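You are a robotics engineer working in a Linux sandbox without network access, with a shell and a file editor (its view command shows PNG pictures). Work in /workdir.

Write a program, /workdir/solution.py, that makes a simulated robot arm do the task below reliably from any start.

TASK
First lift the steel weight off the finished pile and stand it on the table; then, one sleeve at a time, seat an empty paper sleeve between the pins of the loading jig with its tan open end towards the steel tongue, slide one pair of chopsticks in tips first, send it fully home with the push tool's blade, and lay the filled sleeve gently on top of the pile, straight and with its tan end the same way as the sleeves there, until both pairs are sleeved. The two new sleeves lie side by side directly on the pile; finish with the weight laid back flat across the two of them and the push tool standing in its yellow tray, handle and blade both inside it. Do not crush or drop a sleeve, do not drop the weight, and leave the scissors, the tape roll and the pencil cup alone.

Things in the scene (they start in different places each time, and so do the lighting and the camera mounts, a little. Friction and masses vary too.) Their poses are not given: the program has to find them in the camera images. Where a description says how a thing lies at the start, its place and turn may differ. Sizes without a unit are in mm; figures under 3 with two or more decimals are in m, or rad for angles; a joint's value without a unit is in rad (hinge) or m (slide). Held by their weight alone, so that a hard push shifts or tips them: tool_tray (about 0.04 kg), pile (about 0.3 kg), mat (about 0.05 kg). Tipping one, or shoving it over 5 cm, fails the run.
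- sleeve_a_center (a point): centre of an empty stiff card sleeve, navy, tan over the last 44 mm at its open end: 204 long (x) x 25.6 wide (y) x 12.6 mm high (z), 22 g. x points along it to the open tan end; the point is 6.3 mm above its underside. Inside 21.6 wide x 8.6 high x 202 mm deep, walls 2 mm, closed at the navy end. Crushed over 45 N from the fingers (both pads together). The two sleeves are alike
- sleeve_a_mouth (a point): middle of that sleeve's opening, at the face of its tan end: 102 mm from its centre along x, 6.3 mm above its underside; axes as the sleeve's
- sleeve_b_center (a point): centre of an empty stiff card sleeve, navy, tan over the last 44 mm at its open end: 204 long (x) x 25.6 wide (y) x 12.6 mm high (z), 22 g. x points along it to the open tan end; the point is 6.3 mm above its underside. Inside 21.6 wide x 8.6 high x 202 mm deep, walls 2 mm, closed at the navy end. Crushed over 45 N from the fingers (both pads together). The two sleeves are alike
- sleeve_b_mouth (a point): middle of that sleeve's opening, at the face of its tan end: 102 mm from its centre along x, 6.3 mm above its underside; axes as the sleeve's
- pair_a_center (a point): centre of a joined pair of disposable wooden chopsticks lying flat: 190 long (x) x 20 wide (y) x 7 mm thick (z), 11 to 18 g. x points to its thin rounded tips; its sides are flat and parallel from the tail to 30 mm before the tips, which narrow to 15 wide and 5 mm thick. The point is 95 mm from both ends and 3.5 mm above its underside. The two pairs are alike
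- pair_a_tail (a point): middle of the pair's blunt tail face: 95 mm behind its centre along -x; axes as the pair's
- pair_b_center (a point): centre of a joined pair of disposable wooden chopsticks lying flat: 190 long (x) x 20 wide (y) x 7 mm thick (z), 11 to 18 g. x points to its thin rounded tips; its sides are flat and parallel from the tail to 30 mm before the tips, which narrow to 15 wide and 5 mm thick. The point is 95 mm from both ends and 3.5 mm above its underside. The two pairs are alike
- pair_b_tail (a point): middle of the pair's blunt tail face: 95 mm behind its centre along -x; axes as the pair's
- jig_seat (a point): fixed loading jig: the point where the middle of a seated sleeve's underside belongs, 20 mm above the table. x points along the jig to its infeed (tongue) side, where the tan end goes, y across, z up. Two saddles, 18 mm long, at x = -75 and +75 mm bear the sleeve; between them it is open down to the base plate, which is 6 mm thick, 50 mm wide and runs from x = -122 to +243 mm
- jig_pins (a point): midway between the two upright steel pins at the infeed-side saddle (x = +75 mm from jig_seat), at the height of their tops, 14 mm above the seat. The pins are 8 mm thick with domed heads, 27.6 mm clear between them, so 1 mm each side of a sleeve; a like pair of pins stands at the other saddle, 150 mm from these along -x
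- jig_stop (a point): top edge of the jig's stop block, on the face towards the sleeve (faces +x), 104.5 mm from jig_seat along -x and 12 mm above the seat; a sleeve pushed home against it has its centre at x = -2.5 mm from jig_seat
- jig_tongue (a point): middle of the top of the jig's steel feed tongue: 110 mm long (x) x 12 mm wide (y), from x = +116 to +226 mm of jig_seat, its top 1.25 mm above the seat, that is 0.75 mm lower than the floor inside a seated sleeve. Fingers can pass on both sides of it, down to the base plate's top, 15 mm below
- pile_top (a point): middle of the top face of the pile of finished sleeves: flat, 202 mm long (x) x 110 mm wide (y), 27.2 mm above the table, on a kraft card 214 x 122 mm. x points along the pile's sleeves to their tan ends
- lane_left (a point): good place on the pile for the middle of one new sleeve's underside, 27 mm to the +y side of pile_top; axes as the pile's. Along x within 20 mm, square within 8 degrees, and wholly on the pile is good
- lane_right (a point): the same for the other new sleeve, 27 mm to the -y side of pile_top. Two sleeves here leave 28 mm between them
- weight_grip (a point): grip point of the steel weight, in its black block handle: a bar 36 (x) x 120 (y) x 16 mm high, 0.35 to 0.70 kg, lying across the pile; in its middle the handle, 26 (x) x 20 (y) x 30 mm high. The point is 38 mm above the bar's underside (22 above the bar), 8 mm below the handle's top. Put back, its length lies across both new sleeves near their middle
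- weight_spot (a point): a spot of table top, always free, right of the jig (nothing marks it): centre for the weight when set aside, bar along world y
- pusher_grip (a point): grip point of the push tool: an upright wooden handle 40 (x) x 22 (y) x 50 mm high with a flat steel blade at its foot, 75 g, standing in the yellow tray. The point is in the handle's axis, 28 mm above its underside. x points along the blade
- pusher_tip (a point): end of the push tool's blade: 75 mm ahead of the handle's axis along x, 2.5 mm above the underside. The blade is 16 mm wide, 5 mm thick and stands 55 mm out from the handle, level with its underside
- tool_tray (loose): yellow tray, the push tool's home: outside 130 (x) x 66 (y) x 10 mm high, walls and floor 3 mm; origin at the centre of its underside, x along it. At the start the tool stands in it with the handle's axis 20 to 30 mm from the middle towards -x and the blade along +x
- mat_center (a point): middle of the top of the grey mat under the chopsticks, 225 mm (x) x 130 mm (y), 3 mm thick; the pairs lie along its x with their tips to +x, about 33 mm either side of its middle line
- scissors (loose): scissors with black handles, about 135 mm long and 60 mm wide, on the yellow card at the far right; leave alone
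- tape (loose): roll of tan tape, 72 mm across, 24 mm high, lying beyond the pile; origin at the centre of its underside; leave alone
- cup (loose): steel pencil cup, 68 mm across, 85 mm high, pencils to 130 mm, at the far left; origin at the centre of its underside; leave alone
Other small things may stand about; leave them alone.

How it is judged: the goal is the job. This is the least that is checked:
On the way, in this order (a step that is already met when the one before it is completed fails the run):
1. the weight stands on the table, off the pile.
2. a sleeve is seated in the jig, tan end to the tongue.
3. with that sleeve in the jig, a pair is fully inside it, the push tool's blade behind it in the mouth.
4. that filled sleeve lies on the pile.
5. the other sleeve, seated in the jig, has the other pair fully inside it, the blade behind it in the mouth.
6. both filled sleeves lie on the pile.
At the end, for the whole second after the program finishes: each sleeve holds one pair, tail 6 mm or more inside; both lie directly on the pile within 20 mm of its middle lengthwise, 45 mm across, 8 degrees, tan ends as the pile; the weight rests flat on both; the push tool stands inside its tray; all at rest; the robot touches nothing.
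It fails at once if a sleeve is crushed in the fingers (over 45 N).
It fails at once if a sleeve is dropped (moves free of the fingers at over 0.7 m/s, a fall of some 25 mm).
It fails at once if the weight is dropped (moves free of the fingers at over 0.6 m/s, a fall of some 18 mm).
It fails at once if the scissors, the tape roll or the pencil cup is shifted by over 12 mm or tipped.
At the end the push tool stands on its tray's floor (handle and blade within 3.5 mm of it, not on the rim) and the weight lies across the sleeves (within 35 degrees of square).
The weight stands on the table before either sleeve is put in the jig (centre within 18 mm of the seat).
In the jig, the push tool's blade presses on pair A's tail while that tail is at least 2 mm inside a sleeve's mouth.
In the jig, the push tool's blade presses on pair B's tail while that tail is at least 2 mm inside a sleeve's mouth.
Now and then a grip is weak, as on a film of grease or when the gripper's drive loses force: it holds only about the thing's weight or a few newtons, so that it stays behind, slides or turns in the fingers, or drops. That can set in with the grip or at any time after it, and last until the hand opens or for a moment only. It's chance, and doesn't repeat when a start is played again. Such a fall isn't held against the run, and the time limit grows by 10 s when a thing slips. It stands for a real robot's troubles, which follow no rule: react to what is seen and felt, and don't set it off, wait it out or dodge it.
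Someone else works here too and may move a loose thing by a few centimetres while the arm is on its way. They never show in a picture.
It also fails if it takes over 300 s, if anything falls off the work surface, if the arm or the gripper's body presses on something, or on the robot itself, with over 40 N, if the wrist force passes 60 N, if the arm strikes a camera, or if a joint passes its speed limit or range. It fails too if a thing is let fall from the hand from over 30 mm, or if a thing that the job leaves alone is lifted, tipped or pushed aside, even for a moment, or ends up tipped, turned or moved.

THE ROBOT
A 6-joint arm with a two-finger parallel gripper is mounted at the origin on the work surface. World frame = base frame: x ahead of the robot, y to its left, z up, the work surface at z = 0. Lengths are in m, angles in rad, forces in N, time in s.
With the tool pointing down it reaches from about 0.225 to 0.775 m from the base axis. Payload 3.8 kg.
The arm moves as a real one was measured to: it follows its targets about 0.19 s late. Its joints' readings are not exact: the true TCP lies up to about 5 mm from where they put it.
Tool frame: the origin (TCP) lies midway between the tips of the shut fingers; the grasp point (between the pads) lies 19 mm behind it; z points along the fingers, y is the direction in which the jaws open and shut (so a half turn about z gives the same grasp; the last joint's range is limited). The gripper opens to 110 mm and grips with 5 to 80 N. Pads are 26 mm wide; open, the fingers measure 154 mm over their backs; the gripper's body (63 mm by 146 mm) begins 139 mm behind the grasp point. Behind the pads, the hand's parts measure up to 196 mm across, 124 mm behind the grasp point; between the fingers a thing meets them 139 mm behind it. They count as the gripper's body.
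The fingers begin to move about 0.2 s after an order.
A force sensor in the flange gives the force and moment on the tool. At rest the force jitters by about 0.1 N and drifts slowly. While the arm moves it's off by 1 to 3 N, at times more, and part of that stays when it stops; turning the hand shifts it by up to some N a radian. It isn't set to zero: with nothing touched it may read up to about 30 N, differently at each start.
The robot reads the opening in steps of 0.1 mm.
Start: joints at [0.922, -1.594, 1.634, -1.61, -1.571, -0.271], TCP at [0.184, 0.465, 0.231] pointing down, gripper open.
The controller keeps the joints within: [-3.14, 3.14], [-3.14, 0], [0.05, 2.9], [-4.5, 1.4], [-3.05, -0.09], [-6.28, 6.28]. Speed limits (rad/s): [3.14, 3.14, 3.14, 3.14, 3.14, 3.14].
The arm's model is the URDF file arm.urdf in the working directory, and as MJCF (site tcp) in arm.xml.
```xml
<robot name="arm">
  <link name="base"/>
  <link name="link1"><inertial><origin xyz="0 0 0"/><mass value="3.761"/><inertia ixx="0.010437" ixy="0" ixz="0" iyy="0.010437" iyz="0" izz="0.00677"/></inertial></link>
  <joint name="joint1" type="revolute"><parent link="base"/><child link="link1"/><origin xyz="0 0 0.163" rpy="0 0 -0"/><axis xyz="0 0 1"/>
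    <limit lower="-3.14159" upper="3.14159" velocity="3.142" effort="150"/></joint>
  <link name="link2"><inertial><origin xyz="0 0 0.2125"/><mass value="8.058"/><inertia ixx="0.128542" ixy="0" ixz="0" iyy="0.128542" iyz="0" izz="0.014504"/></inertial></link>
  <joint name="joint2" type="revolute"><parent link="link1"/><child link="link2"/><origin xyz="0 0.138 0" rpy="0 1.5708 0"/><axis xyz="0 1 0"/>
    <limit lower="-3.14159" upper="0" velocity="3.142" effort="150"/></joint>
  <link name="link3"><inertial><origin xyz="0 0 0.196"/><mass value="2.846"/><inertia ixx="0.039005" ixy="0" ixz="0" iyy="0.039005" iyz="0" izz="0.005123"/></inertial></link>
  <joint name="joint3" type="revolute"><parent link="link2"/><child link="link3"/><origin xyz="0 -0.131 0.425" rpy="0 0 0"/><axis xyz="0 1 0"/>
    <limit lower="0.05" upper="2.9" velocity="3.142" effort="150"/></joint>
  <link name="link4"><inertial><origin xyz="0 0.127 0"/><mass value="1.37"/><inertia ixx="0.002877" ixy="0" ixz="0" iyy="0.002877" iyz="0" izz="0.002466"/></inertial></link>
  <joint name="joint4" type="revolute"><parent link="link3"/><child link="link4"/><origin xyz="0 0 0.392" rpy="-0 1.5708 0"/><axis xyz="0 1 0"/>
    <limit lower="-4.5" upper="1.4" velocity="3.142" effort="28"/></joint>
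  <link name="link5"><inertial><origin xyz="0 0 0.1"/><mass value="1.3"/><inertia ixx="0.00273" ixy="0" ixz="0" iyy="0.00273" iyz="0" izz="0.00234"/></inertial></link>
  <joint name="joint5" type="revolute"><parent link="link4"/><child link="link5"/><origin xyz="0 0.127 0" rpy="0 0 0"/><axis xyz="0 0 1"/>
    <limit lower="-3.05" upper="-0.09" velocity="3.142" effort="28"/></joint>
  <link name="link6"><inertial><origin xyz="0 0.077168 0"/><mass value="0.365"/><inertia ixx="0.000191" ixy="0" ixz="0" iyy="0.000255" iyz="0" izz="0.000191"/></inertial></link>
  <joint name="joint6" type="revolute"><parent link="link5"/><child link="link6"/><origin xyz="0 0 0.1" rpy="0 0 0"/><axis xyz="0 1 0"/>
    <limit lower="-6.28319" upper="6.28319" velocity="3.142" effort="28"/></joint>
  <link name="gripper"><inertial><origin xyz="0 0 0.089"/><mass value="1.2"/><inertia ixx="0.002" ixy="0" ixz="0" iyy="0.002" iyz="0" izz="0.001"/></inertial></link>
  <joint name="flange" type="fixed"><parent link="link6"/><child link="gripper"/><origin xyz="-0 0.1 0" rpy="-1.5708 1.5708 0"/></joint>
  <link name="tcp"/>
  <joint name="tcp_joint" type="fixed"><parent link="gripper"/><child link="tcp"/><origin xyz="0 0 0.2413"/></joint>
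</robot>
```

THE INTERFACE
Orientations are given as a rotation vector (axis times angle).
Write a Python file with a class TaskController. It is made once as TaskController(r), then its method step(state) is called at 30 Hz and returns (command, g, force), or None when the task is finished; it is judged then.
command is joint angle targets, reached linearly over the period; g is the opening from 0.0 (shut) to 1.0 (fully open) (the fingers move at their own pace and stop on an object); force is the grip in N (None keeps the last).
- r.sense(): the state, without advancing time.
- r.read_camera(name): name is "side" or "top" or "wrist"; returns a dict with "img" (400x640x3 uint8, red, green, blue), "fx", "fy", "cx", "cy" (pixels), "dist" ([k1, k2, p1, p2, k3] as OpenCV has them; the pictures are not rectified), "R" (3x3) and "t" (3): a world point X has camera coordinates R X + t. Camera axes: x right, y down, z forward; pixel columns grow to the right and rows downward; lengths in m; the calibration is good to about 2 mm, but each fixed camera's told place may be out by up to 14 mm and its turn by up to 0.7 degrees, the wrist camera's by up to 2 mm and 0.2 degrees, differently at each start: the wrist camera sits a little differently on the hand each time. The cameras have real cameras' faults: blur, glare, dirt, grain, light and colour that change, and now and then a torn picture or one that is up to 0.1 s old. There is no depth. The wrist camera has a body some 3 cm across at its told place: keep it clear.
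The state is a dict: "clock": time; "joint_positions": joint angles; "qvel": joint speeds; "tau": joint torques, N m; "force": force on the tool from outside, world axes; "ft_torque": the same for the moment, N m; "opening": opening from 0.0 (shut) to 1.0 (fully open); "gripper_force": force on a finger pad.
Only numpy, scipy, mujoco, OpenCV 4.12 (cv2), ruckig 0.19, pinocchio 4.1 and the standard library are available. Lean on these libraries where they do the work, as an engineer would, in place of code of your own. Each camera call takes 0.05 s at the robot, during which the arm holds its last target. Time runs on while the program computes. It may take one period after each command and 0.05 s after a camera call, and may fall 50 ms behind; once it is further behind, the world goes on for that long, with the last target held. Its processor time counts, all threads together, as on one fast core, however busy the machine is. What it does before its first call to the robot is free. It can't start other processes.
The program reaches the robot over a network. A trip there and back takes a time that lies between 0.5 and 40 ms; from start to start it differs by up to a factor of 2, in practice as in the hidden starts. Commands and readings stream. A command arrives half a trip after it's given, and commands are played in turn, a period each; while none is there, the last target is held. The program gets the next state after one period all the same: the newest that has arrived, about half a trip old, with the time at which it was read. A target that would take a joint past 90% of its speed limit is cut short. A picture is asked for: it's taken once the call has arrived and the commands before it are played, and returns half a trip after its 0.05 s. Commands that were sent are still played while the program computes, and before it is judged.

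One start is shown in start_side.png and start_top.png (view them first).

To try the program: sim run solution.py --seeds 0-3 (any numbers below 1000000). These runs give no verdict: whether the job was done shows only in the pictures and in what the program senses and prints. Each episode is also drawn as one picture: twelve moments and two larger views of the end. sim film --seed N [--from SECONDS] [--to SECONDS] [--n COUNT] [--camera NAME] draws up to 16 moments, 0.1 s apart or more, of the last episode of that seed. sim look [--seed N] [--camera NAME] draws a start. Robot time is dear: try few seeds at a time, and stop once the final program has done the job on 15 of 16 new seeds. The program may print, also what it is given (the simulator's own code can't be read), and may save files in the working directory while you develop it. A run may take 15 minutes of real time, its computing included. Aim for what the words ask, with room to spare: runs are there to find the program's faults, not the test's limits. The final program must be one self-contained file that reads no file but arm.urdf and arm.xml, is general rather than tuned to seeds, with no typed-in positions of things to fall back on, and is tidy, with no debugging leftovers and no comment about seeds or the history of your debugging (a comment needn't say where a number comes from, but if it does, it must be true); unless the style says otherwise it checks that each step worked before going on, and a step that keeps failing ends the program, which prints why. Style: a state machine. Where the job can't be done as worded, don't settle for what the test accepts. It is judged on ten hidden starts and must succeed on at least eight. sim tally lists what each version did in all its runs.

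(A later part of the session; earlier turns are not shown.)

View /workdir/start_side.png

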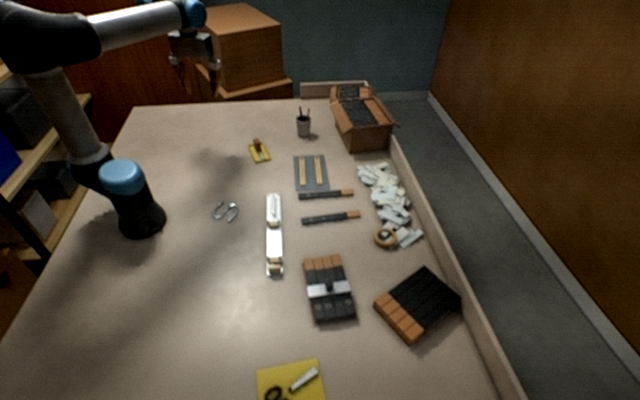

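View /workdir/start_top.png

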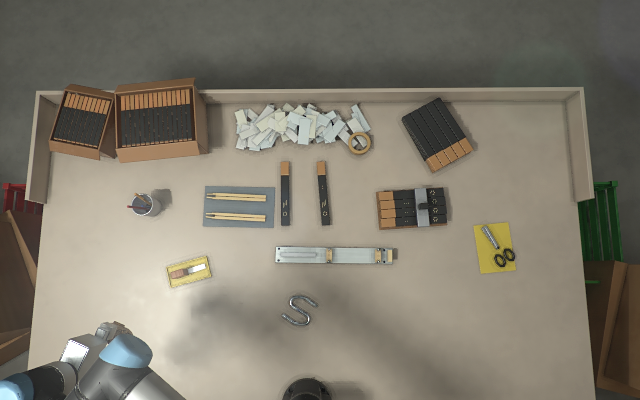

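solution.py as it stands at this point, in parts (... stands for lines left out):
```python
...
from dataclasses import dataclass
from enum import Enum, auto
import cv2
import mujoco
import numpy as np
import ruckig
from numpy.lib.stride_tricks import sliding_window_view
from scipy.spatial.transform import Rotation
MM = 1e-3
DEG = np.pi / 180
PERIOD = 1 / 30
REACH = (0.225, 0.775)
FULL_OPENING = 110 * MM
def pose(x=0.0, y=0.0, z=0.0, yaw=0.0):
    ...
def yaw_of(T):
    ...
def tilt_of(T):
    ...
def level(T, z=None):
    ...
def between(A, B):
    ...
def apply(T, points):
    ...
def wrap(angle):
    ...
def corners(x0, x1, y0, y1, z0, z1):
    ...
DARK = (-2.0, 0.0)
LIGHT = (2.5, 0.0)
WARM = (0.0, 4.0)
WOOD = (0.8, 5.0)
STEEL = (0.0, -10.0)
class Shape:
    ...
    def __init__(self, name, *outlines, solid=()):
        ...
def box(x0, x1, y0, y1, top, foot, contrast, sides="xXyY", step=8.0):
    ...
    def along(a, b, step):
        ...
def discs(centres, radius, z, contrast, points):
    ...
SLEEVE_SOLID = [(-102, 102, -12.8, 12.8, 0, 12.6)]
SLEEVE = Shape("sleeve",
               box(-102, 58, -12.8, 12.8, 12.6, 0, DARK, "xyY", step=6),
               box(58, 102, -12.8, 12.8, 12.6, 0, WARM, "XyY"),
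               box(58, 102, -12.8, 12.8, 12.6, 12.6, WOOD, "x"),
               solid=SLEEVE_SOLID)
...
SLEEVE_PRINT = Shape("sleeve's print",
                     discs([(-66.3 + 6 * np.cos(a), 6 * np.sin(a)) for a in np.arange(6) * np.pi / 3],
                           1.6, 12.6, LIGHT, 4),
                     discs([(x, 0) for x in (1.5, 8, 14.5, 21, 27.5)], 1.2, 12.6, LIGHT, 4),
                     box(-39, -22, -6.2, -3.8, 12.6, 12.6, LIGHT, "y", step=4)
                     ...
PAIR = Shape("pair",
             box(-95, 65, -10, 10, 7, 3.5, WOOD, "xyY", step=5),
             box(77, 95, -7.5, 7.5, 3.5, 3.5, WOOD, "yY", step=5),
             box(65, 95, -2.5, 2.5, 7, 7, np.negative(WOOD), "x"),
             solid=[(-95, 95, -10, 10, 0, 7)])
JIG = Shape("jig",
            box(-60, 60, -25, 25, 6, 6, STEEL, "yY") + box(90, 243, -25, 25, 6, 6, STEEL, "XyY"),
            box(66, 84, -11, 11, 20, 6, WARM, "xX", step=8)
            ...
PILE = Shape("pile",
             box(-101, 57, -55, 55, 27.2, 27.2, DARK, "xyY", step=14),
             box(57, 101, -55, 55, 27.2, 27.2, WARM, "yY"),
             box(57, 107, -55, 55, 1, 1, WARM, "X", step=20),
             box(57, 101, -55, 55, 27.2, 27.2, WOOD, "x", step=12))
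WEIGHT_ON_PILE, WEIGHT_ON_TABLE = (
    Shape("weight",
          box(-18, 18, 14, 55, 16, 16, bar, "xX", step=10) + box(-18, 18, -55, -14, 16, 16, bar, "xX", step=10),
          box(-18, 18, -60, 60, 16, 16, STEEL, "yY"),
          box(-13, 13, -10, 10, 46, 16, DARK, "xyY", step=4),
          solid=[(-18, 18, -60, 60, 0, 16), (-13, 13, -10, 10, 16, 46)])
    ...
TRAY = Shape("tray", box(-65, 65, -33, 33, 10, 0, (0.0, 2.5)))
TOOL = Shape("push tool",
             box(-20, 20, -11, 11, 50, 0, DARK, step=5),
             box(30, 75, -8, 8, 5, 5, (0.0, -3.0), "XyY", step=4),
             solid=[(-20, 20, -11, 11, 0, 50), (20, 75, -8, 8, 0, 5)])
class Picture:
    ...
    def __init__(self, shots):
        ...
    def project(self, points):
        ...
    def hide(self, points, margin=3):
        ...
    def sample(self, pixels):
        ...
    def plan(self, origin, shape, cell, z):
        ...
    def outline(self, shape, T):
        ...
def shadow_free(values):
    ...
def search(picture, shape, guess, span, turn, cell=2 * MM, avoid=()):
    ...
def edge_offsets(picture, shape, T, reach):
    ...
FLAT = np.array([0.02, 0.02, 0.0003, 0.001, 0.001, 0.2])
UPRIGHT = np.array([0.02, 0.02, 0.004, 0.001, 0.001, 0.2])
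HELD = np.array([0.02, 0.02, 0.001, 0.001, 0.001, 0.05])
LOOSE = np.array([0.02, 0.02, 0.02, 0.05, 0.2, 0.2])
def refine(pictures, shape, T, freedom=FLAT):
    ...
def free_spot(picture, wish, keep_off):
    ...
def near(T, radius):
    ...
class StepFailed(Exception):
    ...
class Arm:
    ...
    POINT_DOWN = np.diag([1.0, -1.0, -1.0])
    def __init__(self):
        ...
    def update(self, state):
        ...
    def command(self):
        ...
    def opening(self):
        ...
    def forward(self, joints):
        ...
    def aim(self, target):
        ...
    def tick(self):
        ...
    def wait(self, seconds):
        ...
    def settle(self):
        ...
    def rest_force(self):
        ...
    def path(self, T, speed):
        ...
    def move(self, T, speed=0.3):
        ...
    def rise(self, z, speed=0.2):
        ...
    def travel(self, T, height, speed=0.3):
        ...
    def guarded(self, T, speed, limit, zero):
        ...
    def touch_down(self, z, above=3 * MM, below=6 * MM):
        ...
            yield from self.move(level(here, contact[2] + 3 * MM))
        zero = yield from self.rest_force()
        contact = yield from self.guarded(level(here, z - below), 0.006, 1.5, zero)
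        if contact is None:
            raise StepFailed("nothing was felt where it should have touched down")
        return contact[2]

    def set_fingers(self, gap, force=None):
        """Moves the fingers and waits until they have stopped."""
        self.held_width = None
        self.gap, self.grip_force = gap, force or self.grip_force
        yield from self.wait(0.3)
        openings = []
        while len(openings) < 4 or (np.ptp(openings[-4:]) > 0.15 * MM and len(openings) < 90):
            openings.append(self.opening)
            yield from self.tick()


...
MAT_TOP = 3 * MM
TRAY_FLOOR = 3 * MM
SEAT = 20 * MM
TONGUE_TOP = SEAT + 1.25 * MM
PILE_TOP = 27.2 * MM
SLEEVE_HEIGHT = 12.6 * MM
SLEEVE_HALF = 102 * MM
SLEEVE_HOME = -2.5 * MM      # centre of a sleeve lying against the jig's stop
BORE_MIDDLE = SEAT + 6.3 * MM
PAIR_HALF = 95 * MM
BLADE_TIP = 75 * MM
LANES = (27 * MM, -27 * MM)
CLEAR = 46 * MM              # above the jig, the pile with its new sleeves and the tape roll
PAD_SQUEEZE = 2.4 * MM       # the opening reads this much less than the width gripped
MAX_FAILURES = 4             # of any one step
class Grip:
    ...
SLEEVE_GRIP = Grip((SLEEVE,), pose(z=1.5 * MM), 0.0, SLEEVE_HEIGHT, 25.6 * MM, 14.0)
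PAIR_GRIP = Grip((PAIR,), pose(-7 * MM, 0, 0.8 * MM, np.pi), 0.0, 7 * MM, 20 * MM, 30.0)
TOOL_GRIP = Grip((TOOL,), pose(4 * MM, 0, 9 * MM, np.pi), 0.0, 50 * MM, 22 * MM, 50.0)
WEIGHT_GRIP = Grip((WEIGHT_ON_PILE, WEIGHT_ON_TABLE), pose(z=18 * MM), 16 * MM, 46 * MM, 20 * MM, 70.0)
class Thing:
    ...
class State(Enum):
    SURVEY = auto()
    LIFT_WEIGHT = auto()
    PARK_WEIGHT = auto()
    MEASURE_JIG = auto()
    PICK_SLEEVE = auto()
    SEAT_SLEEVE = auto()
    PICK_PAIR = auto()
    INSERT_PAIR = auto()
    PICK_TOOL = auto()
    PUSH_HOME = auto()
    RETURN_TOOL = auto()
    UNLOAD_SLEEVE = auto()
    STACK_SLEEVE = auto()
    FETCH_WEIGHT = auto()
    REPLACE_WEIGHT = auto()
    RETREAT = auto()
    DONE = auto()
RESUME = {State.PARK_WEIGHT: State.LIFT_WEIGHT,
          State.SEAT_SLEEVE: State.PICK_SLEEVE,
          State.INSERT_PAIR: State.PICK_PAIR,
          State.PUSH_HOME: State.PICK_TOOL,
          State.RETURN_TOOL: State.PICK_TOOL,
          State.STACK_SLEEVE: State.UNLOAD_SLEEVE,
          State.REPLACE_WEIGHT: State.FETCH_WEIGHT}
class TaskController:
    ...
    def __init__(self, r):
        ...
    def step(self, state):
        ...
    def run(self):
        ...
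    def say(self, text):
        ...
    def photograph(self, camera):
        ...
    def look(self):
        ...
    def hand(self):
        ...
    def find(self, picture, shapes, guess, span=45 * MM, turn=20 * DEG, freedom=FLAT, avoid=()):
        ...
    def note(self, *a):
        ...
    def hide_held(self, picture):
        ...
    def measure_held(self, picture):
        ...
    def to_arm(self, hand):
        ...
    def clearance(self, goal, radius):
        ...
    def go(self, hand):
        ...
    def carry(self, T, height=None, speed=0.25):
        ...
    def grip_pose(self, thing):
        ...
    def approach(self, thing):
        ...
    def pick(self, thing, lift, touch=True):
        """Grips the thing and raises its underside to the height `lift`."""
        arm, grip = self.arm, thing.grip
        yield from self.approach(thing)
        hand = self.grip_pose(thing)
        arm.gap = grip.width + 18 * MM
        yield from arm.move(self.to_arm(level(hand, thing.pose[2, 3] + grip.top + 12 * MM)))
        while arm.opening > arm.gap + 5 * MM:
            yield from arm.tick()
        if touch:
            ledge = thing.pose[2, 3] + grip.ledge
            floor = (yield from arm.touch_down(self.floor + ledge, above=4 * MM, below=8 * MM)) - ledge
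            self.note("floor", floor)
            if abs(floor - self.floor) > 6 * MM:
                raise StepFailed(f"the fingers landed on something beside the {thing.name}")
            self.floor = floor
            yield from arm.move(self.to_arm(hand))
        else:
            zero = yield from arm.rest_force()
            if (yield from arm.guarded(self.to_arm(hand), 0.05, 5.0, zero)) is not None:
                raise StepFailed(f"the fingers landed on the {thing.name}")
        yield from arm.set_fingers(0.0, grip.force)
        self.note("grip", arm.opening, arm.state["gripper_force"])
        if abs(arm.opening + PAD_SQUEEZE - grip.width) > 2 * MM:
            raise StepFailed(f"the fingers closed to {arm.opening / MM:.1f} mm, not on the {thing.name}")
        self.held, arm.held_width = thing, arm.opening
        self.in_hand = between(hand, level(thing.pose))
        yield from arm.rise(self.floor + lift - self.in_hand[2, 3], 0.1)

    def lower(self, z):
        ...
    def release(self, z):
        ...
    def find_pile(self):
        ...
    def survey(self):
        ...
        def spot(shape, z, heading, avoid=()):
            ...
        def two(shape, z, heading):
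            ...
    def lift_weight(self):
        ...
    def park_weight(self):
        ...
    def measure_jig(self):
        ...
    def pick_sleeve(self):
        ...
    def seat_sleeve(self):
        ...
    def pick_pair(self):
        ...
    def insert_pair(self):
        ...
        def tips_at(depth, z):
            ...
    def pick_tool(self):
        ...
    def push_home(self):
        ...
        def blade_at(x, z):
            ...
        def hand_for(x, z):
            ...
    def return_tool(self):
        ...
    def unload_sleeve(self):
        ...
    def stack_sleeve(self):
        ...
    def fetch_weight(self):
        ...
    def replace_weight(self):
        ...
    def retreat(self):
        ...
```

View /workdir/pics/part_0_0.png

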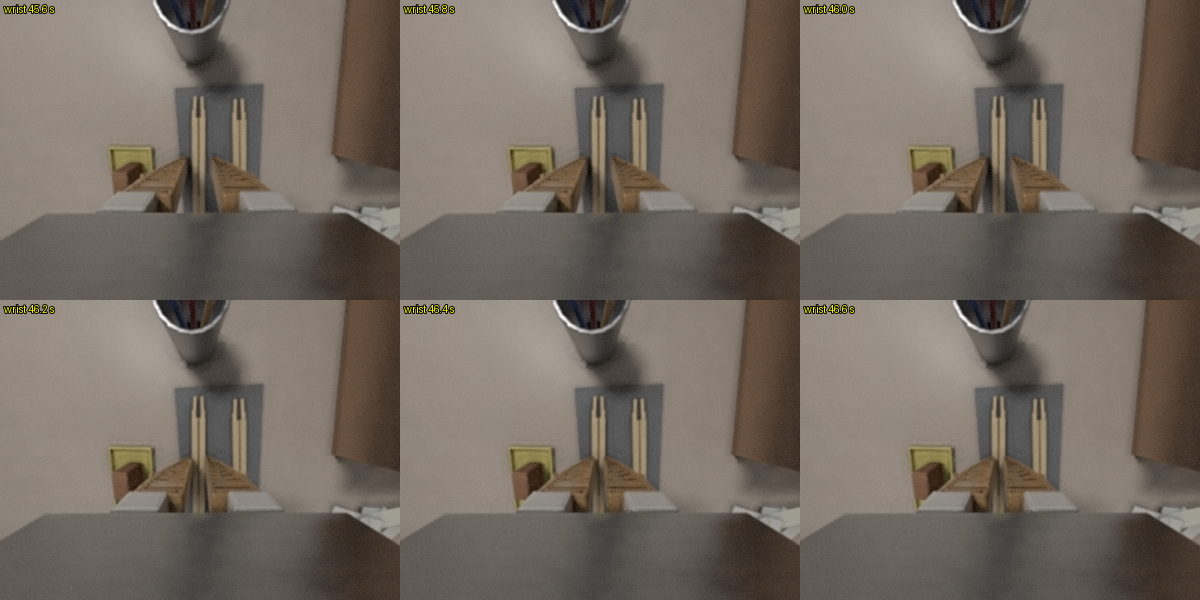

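```bash
cd /workdir; python3 - <<'E'
s=open('solution.py').read()
s=s.replace('''    def set_fingers(''','''    def close_on(self, width, force):
        """Shuts the fingers, slowly over the last stretch so that they don't strike the thing."""
        self.grip_force = force
        for self.gap in np.arange(width + 4 * MM, width - 7 * MM, -0.025 * PERIOD):
            yield from self.tick()
        yield from self.set_fingers(0.0)

    def set_fingers(''')
s=s.replace("yield from arm.set_fingers(0.0, grip.force)","yield from arm.close_on(grip.width, grip.force)")
s=s.replace("- grip.width) > 2 * MM:","- grip.width) > 3.5 * MM:")
open('solution.py','w').write(s)
E
time sim run dev/wrap.py --seeds 0; f=$(ls -t data/r_*|head -1); python3 dev/show.py $f txt 0 300;  python3 dev/show.py $f pics 45 125 1.65
```

View /tmp/a.png

```text
seed 0: ran (73.03 s, 1.36 s of it while the program computed)
  peaks (forces smoothed over 0.04 s; joint_speed as a share of its limit): {'wrist_N': 7.59, 'joint_speed': 0.68}
  printed:
    log data/r_40978_23934.pkl
      71.5 s  PUSH_HOME failed: the push tool can't be seen lying in the fingers
seed 0 drawn, picture: /workdir/pics/film_9_0.png
1 run
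   0.0 SURVEY
   0.0    see jig [464.0 -74.0 0.0 | 84.64 p0.00] 0.76 1.00
   0.0    see pile [596.0 -240.0 0.0 | 92.24 p0.00] 0.64 1.00
   0.0    see tray [460.0 270.0 0.0 | -90.00 p0.00] 0.67 1.00
   0.0    see sleeve [668.0 -88.0 0.0 | -2.00 p0.00] 0.70 1.00
   0.0    see sleeve [664.0 -6.0 0.0 | -6.33 p0.00] 0.44 1.00
   0.0    see pair [630.0 312.0 3.0 | 94.17 p0.00] 0.86 1.00
   0.0    see pair [566.0 316.0 3.0 | 90.00 p0.00] 0.85 1.00
   0.0 LIFT_WEIGHT
   5.0    see weight [584.8 -235.4 27.2 | 86.25 p-0.00] 0.80 0.90
   6.1    see weight [585.2 -235.5 27.2 | 86.35 p-0.00] 0.77 0.83
   9.1    floor 0.0036
  10.2    grip 0.0176 69.9956
  10.6 PARK_WEIGHT
  16.1    early -0.0008
  18.0    see weight [412.8 -291.0 -0.0 | 92.12 p-0.00] 0.65 0.75
  18.0 MEASURE_JIG
  20.1    see jig [457.2 -76.6 -0.0 | 85.82 p0.00] 0.80 0.87
  21.8    see jig [457.6 -77.3 -0.1 | 85.74 p0.01] 0.81 0.97
  23.5    see jig [457.3 -76.7 -0.0 | 85.70 p0.00] 0.79 0.96
  23.5    see jig [457.4 -76.9 -0.1 | 85.68 p0.01] 1.00 0.98
  23.5 PICK_SLEEVE
  26.1    see sleeve [656.1 -5.8 -0.0 | -6.33 p-0.00] 0.76 0.95
  29.3    floor 0.0038
  30.4    grip 0.0234 14.6818
  31.6    see sleeve [656.0 -5.3 45.9 | -6.30 p-0.00] 0.81 1.00
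  31.6    held [-0.1 0.5 -1.6 | 0.03 p0.00] 0.0000
  31.6 SEAT_SLEEVE
  34.0    see sleeve [457.4 -76.3 40.3 | 85.70 p0.00] 0.76 0.95
  34.0    held [-0.0 0.6 -1.2 | 0.04 p-0.00] 0.0001
  36.9    early -0.0013
  38.6    see sleeve [457.8 -76.4 20.0 | 85.52 p-0.00] 0.66 0.92
  38.6    seated [0.5 -0.4 20.0 | -0.17 p-0.00]
  38.6 PICK_PAIR
  42.6    see pair [555.7 316.0 3.0 | 90.57 p0.00] 0.80 0.99
  43.6    see pair [555.7 313.9 3.0 | 90.58 p-0.00] 0.86 0.99
  46.7    floor 0.0035
  47.8    grip 0.0173 29.9998
  48.7    see pair [556.0 314.7 25.2 | 90.87 p0.00] 0.64 1.00
  48.7    held [-7.8 0.8 -0.6 | -179.71 p0.00] 0.0001
  48.7 INSERT_PAIR
  52.9    see pair [473.9 127.2 29.3 | -94.65 p0.00] 0.58 1.00
  52.9    held [-6.5 0.6 -0.8 | -179.87 p-0.00] 0.0001
  52.9    see sleeve [457.3 -76.9 20.0 | 85.55 p0.00] 1.00 0.91
  52.9    mouth one [101.5 0.6 0.0 | 0.04 p0.00]
  52.9    mouth two [101.8 0.6 0.0 | 0.20 p0.00]
  55.4    early -0.0010
  61.6    see pair [466.9 38.6 21.3 | -94.40 p0.00] 0.79 1.00
  61.6 PICK_TOOL
  64.1    see push tool [453.3 289.1 3.0 | -89.53 p-0.00] 0.62 0.86
  65.1    see push tool [453.3 289.0 3.0 | -89.89 p-0.00] 0.70 0.86
  68.6    grip 0.0198 49.9975
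  69.6    see push tool [453.9 288.5 20.0 | -90.42 p-0.00] 0.80 0.95
  69.6    held [3.5 -0.2 -8.9 | 179.47 p-0.00] 0.0002
  69.6 PUSH_HOME
  71.5    see push tool [479.6 213.2 30.0 | -92.68 p-0.00] 0.34 0.60
  71.5 PUSH_HOME failed: the push tool can't be seen lying in the fingers

real	1m1.942s
user	0m0.026s
sys	0m0.004s
```

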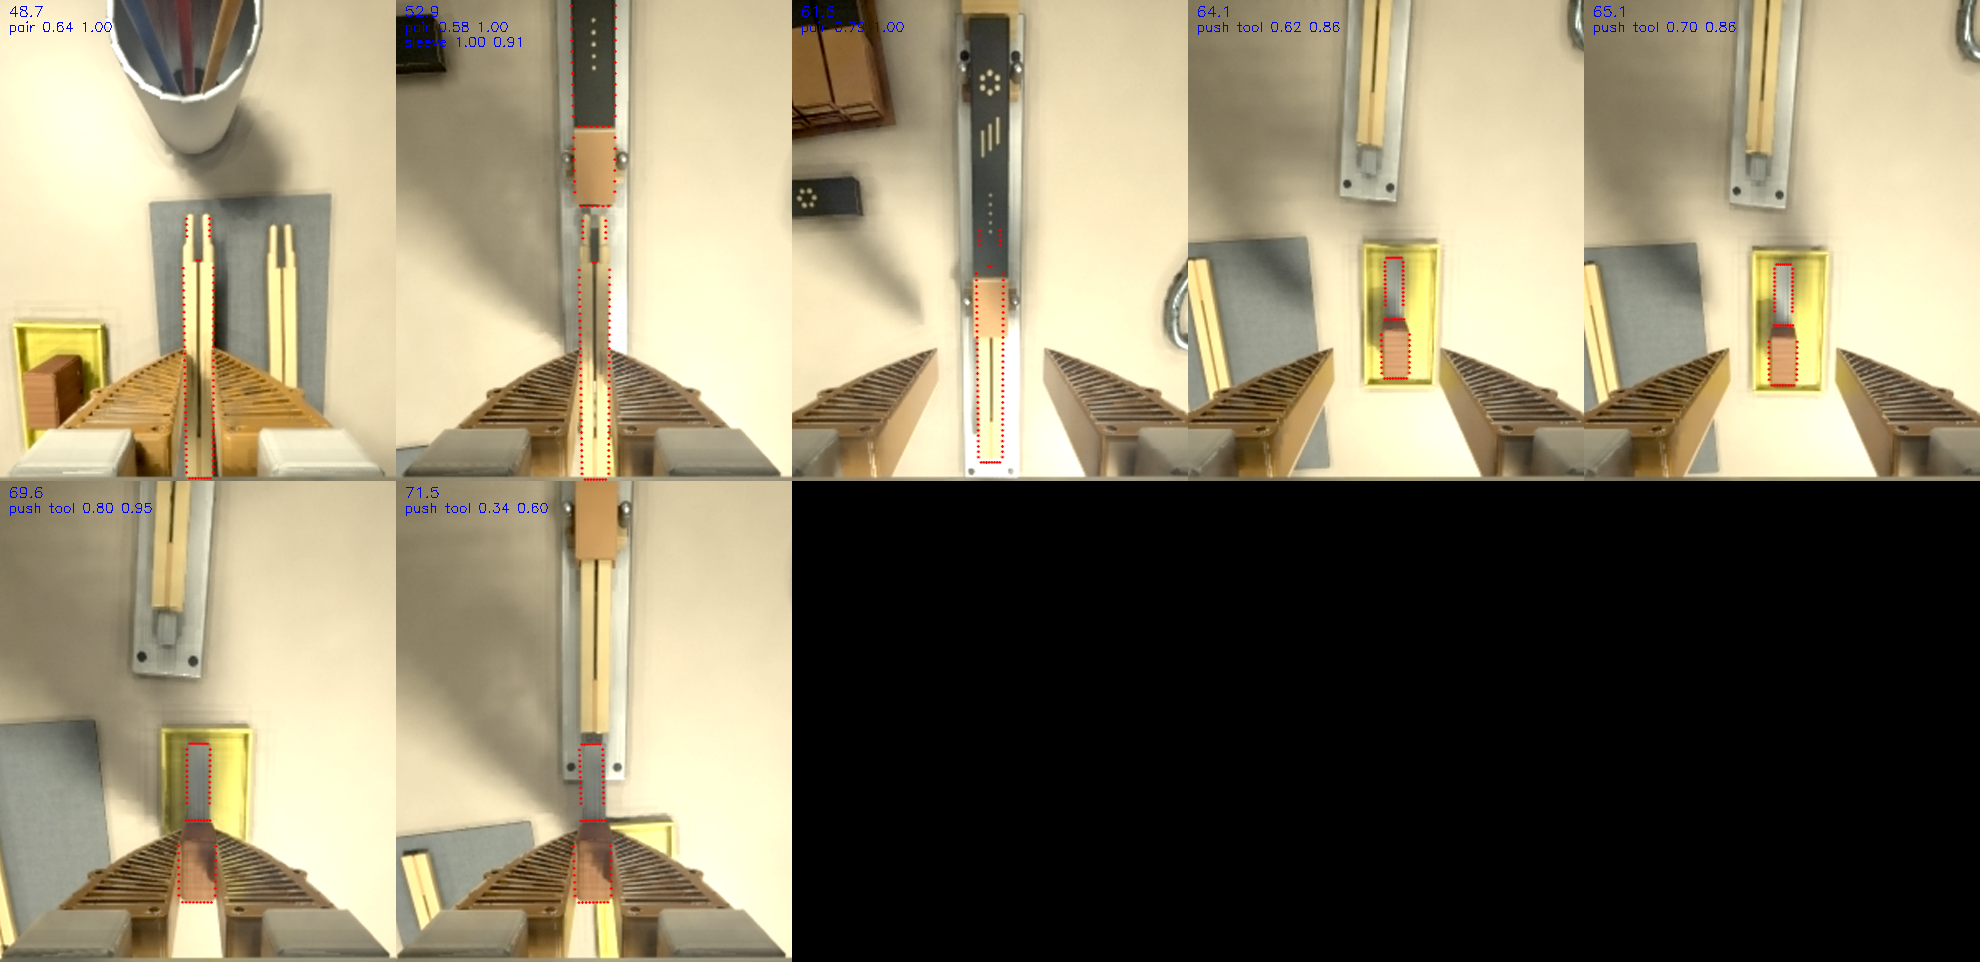

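```bash
cd /workdir; f=$(ls -t data/r_*|head -1); python3 dev/show.py $f rows 54.9 61 3;python3 dev/show.py $f rows 47 47.7 1
```

```text
54.91 p 473.8 132.3 27.61 tg 473.8 132.3 26.31 F   0.0   0.0   0.0 M  0.00  0.00  0.00 o 17.3 g 30.0
55.01 p 473.8 132.3 27.03 tg 473.8 132.3 25.71 F  -0.3  -0.3   0.1 M -0.01  0.00 -0.00 o 17.3 g 30.0
55.11 p 473.8 132.3 26.45 tg 473.8 132.3 25.11 F   0.1  -0.6   0.2 M -0.01 -0.01  0.01 o 17.3 g 30.0
55.21 p 473.9 132.3 25.86 tg 473.8 132.3 24.51 F   0.4  -0.2  -0.1 M -0.02 -0.01 -0.00 o 17.3 g 30.0
55.31 p 473.8 132.3 25.26 tg 473.8 132.3 23.91 F   0.3  -0.2   0.1 M -0.02 -0.01 -0.01 o 17.3 g 30.0
55.41 p 473.8 132.3 24.64 tg 473.8 132.3 23.31 F   0.4  -0.2   0.4 M -0.01 -0.02  0.01 o 17.3 g 30.0
55.51 p 474.2 132.3 24.41 tg 473.9 132.3 25.44 F  -1.1  -0.4   9.4 M -0.04  0.48  0.00 o 17.3 g 30.0
55.61 p 474.1 132.3 24.58 tg 473.8 132.3 26.07 F   0.6  -0.3   0.4 M -0.01 -0.07  0.00 o 17.3 g 30.0
55.71 p 473.8 132.3 25.18 tg 473.8 132.3 26.07 F   0.1  -1.0   0.1 M -0.04 -0.01  0.00 o 17.3 g 30.0
55.81 p 473.9 132.3 25.74 tg 473.8 132.3 26.07 F   0.1  -0.6  -0.1 M -0.05 -0.00  0.01 o 17.3 g 30.0
55.91 p 473.9 132.3 25.94 tg 473.8 132.3 26.07 F   0.2  -0.4   0.1 M -0.03 -0.02 -0.00 o 17.3 g 30.0
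56.01 p 473.9 132.3 26.02 tg 473.8 132.3 26.07 F   0.1  -0.7   0.0 M -0.02 -0.01  0.01 o 17.3 g 30.0
56.11 p 473.8 132.3 26.07 tg 473.8 132.3 26.07 F   0.0  -0.5  -0.2 M -0.04 -0.01  0.02 o 17.3 g 30.0
56.21 p 473.8 132.3 26.08 tg 473.8 131.2 26.07 F   0.1  -0.7  -0.2 M -0.03 -0.00  0.01 o 17.3 g 30.0
56.31 p 473.8 132.1 26.07 tg 473.6 128.7 26.07 F   0.4  -0.4  -0.5 M -0.00 -0.01 -0.00 o 17.3 g 30.0
56.41 p 473.7 130.9 26.08 tg 473.4 126.2 26.07 F   0.5  -0.2   0.1 M -0.01 -0.01  0.01 o 17.3 g 30.0
56.51 p 473.6 129.0 26.06 tg 473.2 123.7 26.07 F   0.8  -0.7   0.5 M -0.02 -0.02  0.00 o 17.3 g 30.0
56.61 p 473.4 126.7 26.10 tg 473.0 121.2 26.07 F   0.5  -0.2   0.2 M -0.02 -0.01  0.01 o 17.3 g 30.0
56.71 p 473.2 124.3 26.05 tg 472.8 118.7 26.07 F   0.5  -0.2   0.9 M -0.02 -0.00  0.00 o 17.3 g 30.0
56.81 p 473.0 121.8 26.07 tg 472.6 116.2 26.07 F  -0.1  -0.6   0.4 M -0.03 -0.00  0.01 o 17.3 g 30.0
56.91 p 472.8 119.3 26.04 tg 472.4 113.7 26.07 F   0.8  -0.2   0.7 M -0.03 -0.01  0.01 o 17.3 g 30.0
57.01 p 472.7 116.7 26.08 tg 472.3 111.2 26.07 F  -0.9   0.1   0.5 M -0.01  0.01 -0.00 o 17.3 g 30.0
57.11 p 472.5 114.3 26.07 tg 472.1 108.7 26.07 F  -0.2  -0.2   0.0 M -0.00 -0.01  0.00 o 17.3 g 30.0
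57.21 p 472.3 111.8 26.08 tg 471.9 106.2 26.07 F  -0.2  -0.5   0.1 M -0.02 -0.01  0.02 o 17.3 g 30.0
57.31 p 472.1 109.3 26.05 tg 471.7 103.7 26.07 F  -0.1  -1.2   0.5 M -0.02  0.00  0.01 o 17.3 g 30.0
57.41 p 472.0 106.8 26.10 tg 471.5 101.2 26.07 F   0.2   0.2   0.1 M -0.01 -0.01  0.00 o 17.3 g 30.0
57.51 p 471.8 104.3 26.09 tg 471.3 98.7 26.07 F   0.6  -0.4   0.0 M -0.02 -0.01  0.00 o 17.3 g 30.0
57.61 p 471.6 101.8 26.07 tg 471.1 96.2 26.07 F  -0.1  -0.6  -0.7 M -0.03 -0.01  0.01 o 17.3 g 30.0
57.71 p 471.4 99.3 26.05 tg 470.9 93.7 26.07 F  -0.3  -0.4  -0.4 M -0.03 -0.02  0.01 o 17.3 g 30.0
57.81 p 471.2 96.8 26.07 tg 470.8 91.2 26.07 F   0.2  -0.3   0.8 M -0.01 -0.01  0.00 o 17.3 g 30.0
57.91 p 471.0 94.3 26.09 tg 470.6 88.7 26.07 F   0.2  -0.0  -0.2 M -0.01 -0.00 -0.01 o 17.3 g 30.0
58.01 p 470.8 91.8 26.08 tg 470.4 86.2 26.07 F   0.4   0.6   0.3 M -0.01 -0.00  0.00 o 17.3 g 30.0
58.11 p 470.6 89.3 26.07 tg 470.2 83.7 26.07 F   0.4  -0.2   0.4 M -0.03 -0.00  0.00 o 17.3 g 30.0
58.21 p 470.4 86.8 26.07 tg 470.0 81.2 26.07 F  -0.2  -0.4   0.5 M -0.02 -0.01 -0.01 o 17.3 g 30.0
58.31 p 470.2 84.3 26.07 tg 469.8 78.7 26.07 F  -0.1  -0.0   0.4 M -0.02  0.00  0.00 o 17.3 g 30.0
58.41 p 470.1 81.8 26.07 tg 469.6 76.2 26.07 F   0.7   0.3   0.3 M -0.02 -0.04  0.00 o 17.3 g 30.0
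58.51 p 469.9 79.3 26.08 tg 469.4 73.7 26.07 F  -0.3  -0.3   0.4 M -0.01 -0.00 -0.00 o 17.3 g 30.0
58.61 p 469.7 76.8 26.09 tg 469.3 71.2 26.07 F  -0.0   0.3   0.3 M -0.03 -0.02  0.00 o 17.3 g 30.0
58.71 p 469.5 74.3 26.08 tg 469.1 68.7 26.07 F  -0.2   0.4  -0.3 M -0.01 -0.02  0.00 o 17.3 g 30.0
58.81 p 469.3 71.8 26.06 tg 468.9 66.2 26.07 F   0.3   0.3   0.4 M  0.00 -0.02  0.00 o 17.3 g 30.0
58.91 p 469.1 69.3 26.06 tg 468.7 63.7 26.07 F   0.6   0.3   0.3 M -0.00 -0.00 -0.00 o 17.3 g 30.0
59.01 p 468.9 66.8 26.08 tg 468.5 61.2 26.07 F   0.1   0.0   0.6 M -0.02 -0.00  0.01 o 17.3 g 30.0
59.11 p 468.7 64.3 26.06 tg 468.3 58.7 26.07 F  -0.3  -0.3   0.2 M -0.02 -0.01  0.01 o 17.3 g 30.0
59.21 p 468.5 61.8 26.05 tg 468.1 56.2 26.07 F   0.3   0.1   0.2 M -0.02 -0.02 -0.00 o 17.3 g 30.0
59.31 p 468.4 59.3 26.07 tg 467.9 53.7 26.07 F   0.7   0.2  -0.4 M -0.02 -0.02  0.01 o 17.3 g 30.0
59.41 p 468.2 56.8 26.06 tg 467.8 51.2 26.07 F   0.6   0.1   0.6 M -0.01 -0.02 -0.00 o 17.3 g 30.0
59.51 p 468.0 54.3 26.07 tg 467.6 48.7 26.07 F  -0.3  -0.6   0.3 M -0.02 -0.01  0.00 o 17.3 g 30.0
59.61 p 467.8 51.8 26.05 tg 467.4 46.2 26.07 F   0.1  -0.6   0.4 M -0.02 -0.01  0.00 o 17.3 g 30.0
59.71 p 467.6 49.3 26.06 tg 467.2 43.7 26.07 F   0.6   0.5  -0.2 M -0.00 -0.02 -0.00 o 17.3 g 30.0
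59.81 p 467.4 46.8 26.07 tg 467.1 42.5 26.07 F  -0.8  -0.3  -0.3 M -0.03 -0.01  0.01 o 17.3 g 30.0
59.91 p 467.3 44.6 26.07 tg 467.1 42.5 26.07 F   0.6  -0.3   0.0 M -0.06 -0.01  0.00 o 17.3 g 30.0
60.01 p 467.2 43.3 26.07 tg 467.1 42.5 26.07 F   0.8  -0.2  -0.2 M -0.05 -0.02  0.01 o 17.3 g 30.0
60.11 p 467.2 42.8 26.09 tg 467.1 42.5 26.07 F   0.8  -0.5  -0.5 M -0.03 -0.03  0.00 o 17.3 g 30.0
60.21 p 467.1 42.7 26.07 tg 467.1 42.5 26.07 F   0.6  -0.0  -0.2 M -0.02 -0.02  0.00 o 17.3 g 30.0
60.31 p 467.1 42.6 26.06 tg 467.1 42.5 26.07 F   0.4  -0.2  -0.2 M -0.04 -0.03  0.02 o 20.3 g 0.1
60.41 p 467.1 42.6 26.08 tg 467.1 42.5 26.07 F   0.2  -0.0  -0.0 M -0.02 -0.01  0.01 o 32.3 g 0.0
60.51 p 467.1 42.6 26.07 tg 467.1 42.5 26.07 F   0.4  -0.0  -0.0 M -0.03 -0.02 -0.00 o 33.8 g 0.0
60.61 p 467.1 42.5 26.06 tg 467.1 42.5 26.07 F   0.5  -0.1  -0.2 M -0.01 -0.03  0.01 o 34.0 g 0.0
60.71 p 467.1 42.5 26.06 tg 467.1 42.5 26.47 F   0.4  -0.1  -0.1 M -0.02 -0.03 -0.00 o 34.0 g 0.0
60.81 p 467.1 42.5 26.14 tg 467.1 42.5 31.89 F   0.5  -0.0  -0.2 M -0.02 -0.02  0.01 o 34.0 g 0.0
60.91 p 467.0 42.6 27.47 tg 467.1 42.5 42.14 F   0.9  -0.1  -0.3 M -0.04 -0.01  0.00 o 34.0 g 0.0
47.02 p 555.3 306.9 7.04 tg 555.3 306.9 7.29 F   0.0   0.0   0.0 M  0.00  0.00  0.00 o 38.0 g 0.0
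47.06 p 555.3 306.9 7.15 tg 555.3 306.9 7.29 F  -0.3   0.3  -0.2 M  0.00  0.02 -0.01 o 38.0 g 0.0
47.09 p 555.3 306.9 7.17 tg 555.3 306.9 7.29 F  -0.2   0.5   0.3 M  0.00  0.01  0.00 o 35.0 g 0.0
47.12 p 555.3 306.9 7.23 tg 555.3 306.9 7.29 F  -0.4   0.4   0.1 M  0.01  0.01 -0.00 o 29.1 g 0.0
47.16 p 555.3 306.9 7.23 tg 555.3 306.9 7.29 F  -0.0   0.2   0.2 M  0.01 -0.01  0.00 o 25.8 g 0.0
47.19 p 555.3 306.9 7.26 tg 555.3 306.9 7.29 F   0.0   0.4  -0.1 M  0.01  0.01 -0.01 o 23.7 g 0.0
47.23 p 555.3 306.9 7.25 tg 555.3 306.9 7.29 F  -0.1   0.2   0.0 M  0.01  0.01 -0.01 o 22.3 g 0.0
47.26 p 555.3 306.9 7.26 tg 555.3 306.9 7.29 F  -0.2   0.3   0.1 M  0.01  0.00 -0.01 o 21.1 g 0.0
47.29 p 555.3 306.9 7.30 tg 555.3 306.9 7.29 F  -0.1   0.2   0.1 M  0.01  0.02 -0.01 o 20.1 g 0.0
47.33 p 555.2 306.9 7.25 tg 555.3 306.9 7.29 F  -0.2   0.5  -0.0 M  0.01  0.01 -0.01 o 19.3 g 2.5
47.36 p 555.2 306.9 7.26 tg 555.3 306.9 7.29 F  -0.2   0.3  -0.1 M  0.00  0.00 -0.02 o 18.4 g 5.8
47.39 p 555.3 307.0 7.29 tg 555.3 306.9 7.29 F  -0.3   0.2   0.2 M  0.01  0.01 -0.01 o 17.7 g 15.9
47.42 p 555.2 306.9 7.27 tg 555.3 306.9 7.29 F  -0.2   0.1   0.1 M  0.01  0.01 -0.01 o 17.3 g 30.0
47.46 p 555.3 306.9 7.28 tg 555.3 306.9 7.29 F  -0.2   0.4   0.2 M  0.01  0.01 -0.01 o 17.3 g 30.0
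47.49 p 555.3 306.9 7.31 tg 555.3 306.9 7.29 F  -0.1   0.2  -0.1 M  0.01  0.02 -0.01 o 17.3 g 30.0
47.52 p 555.3 306.9 7.29 tg 555.3 306.9 7.29 F  -0.1   0.4  -0.2 M  0.01  0.01 -0.01 o 17.3 g 30.0
47.56 p 555.2 306.9 7.27 tg 555.3 306.9 7.29 F  -0.2   0.3  -0.0 M  0.00  0.01 -0.01 o 17.3 g 30.0
47.59 p 555.3 306.9 7.27 tg 555.3 306.9 7.29 F  -0.1   0.3   0.1 M  0.00  0.00 -0.00 o 17.3 g 30.0
47.62 p 555.2 306.9 7.27 tg 555.3 306.9 7.29 F  -0.1   0.3  -0.1 M -0.00  0.01 -0.01 o 17.3 g 30.0
47.66 p 555.3 306.9 7.30 tg 555.3 306.9 7.29 F  -0.3   0.4   0.0 M  0.02  0.01 -0.00 o 17.3 g 30.0
47.69 p 555.2 306.9 7.26 tg 555.3 306.9 7.29 F  -0.1   0.3   0.0 M  0.01  0.00 -0.00 o 17.3 g 30.0
```

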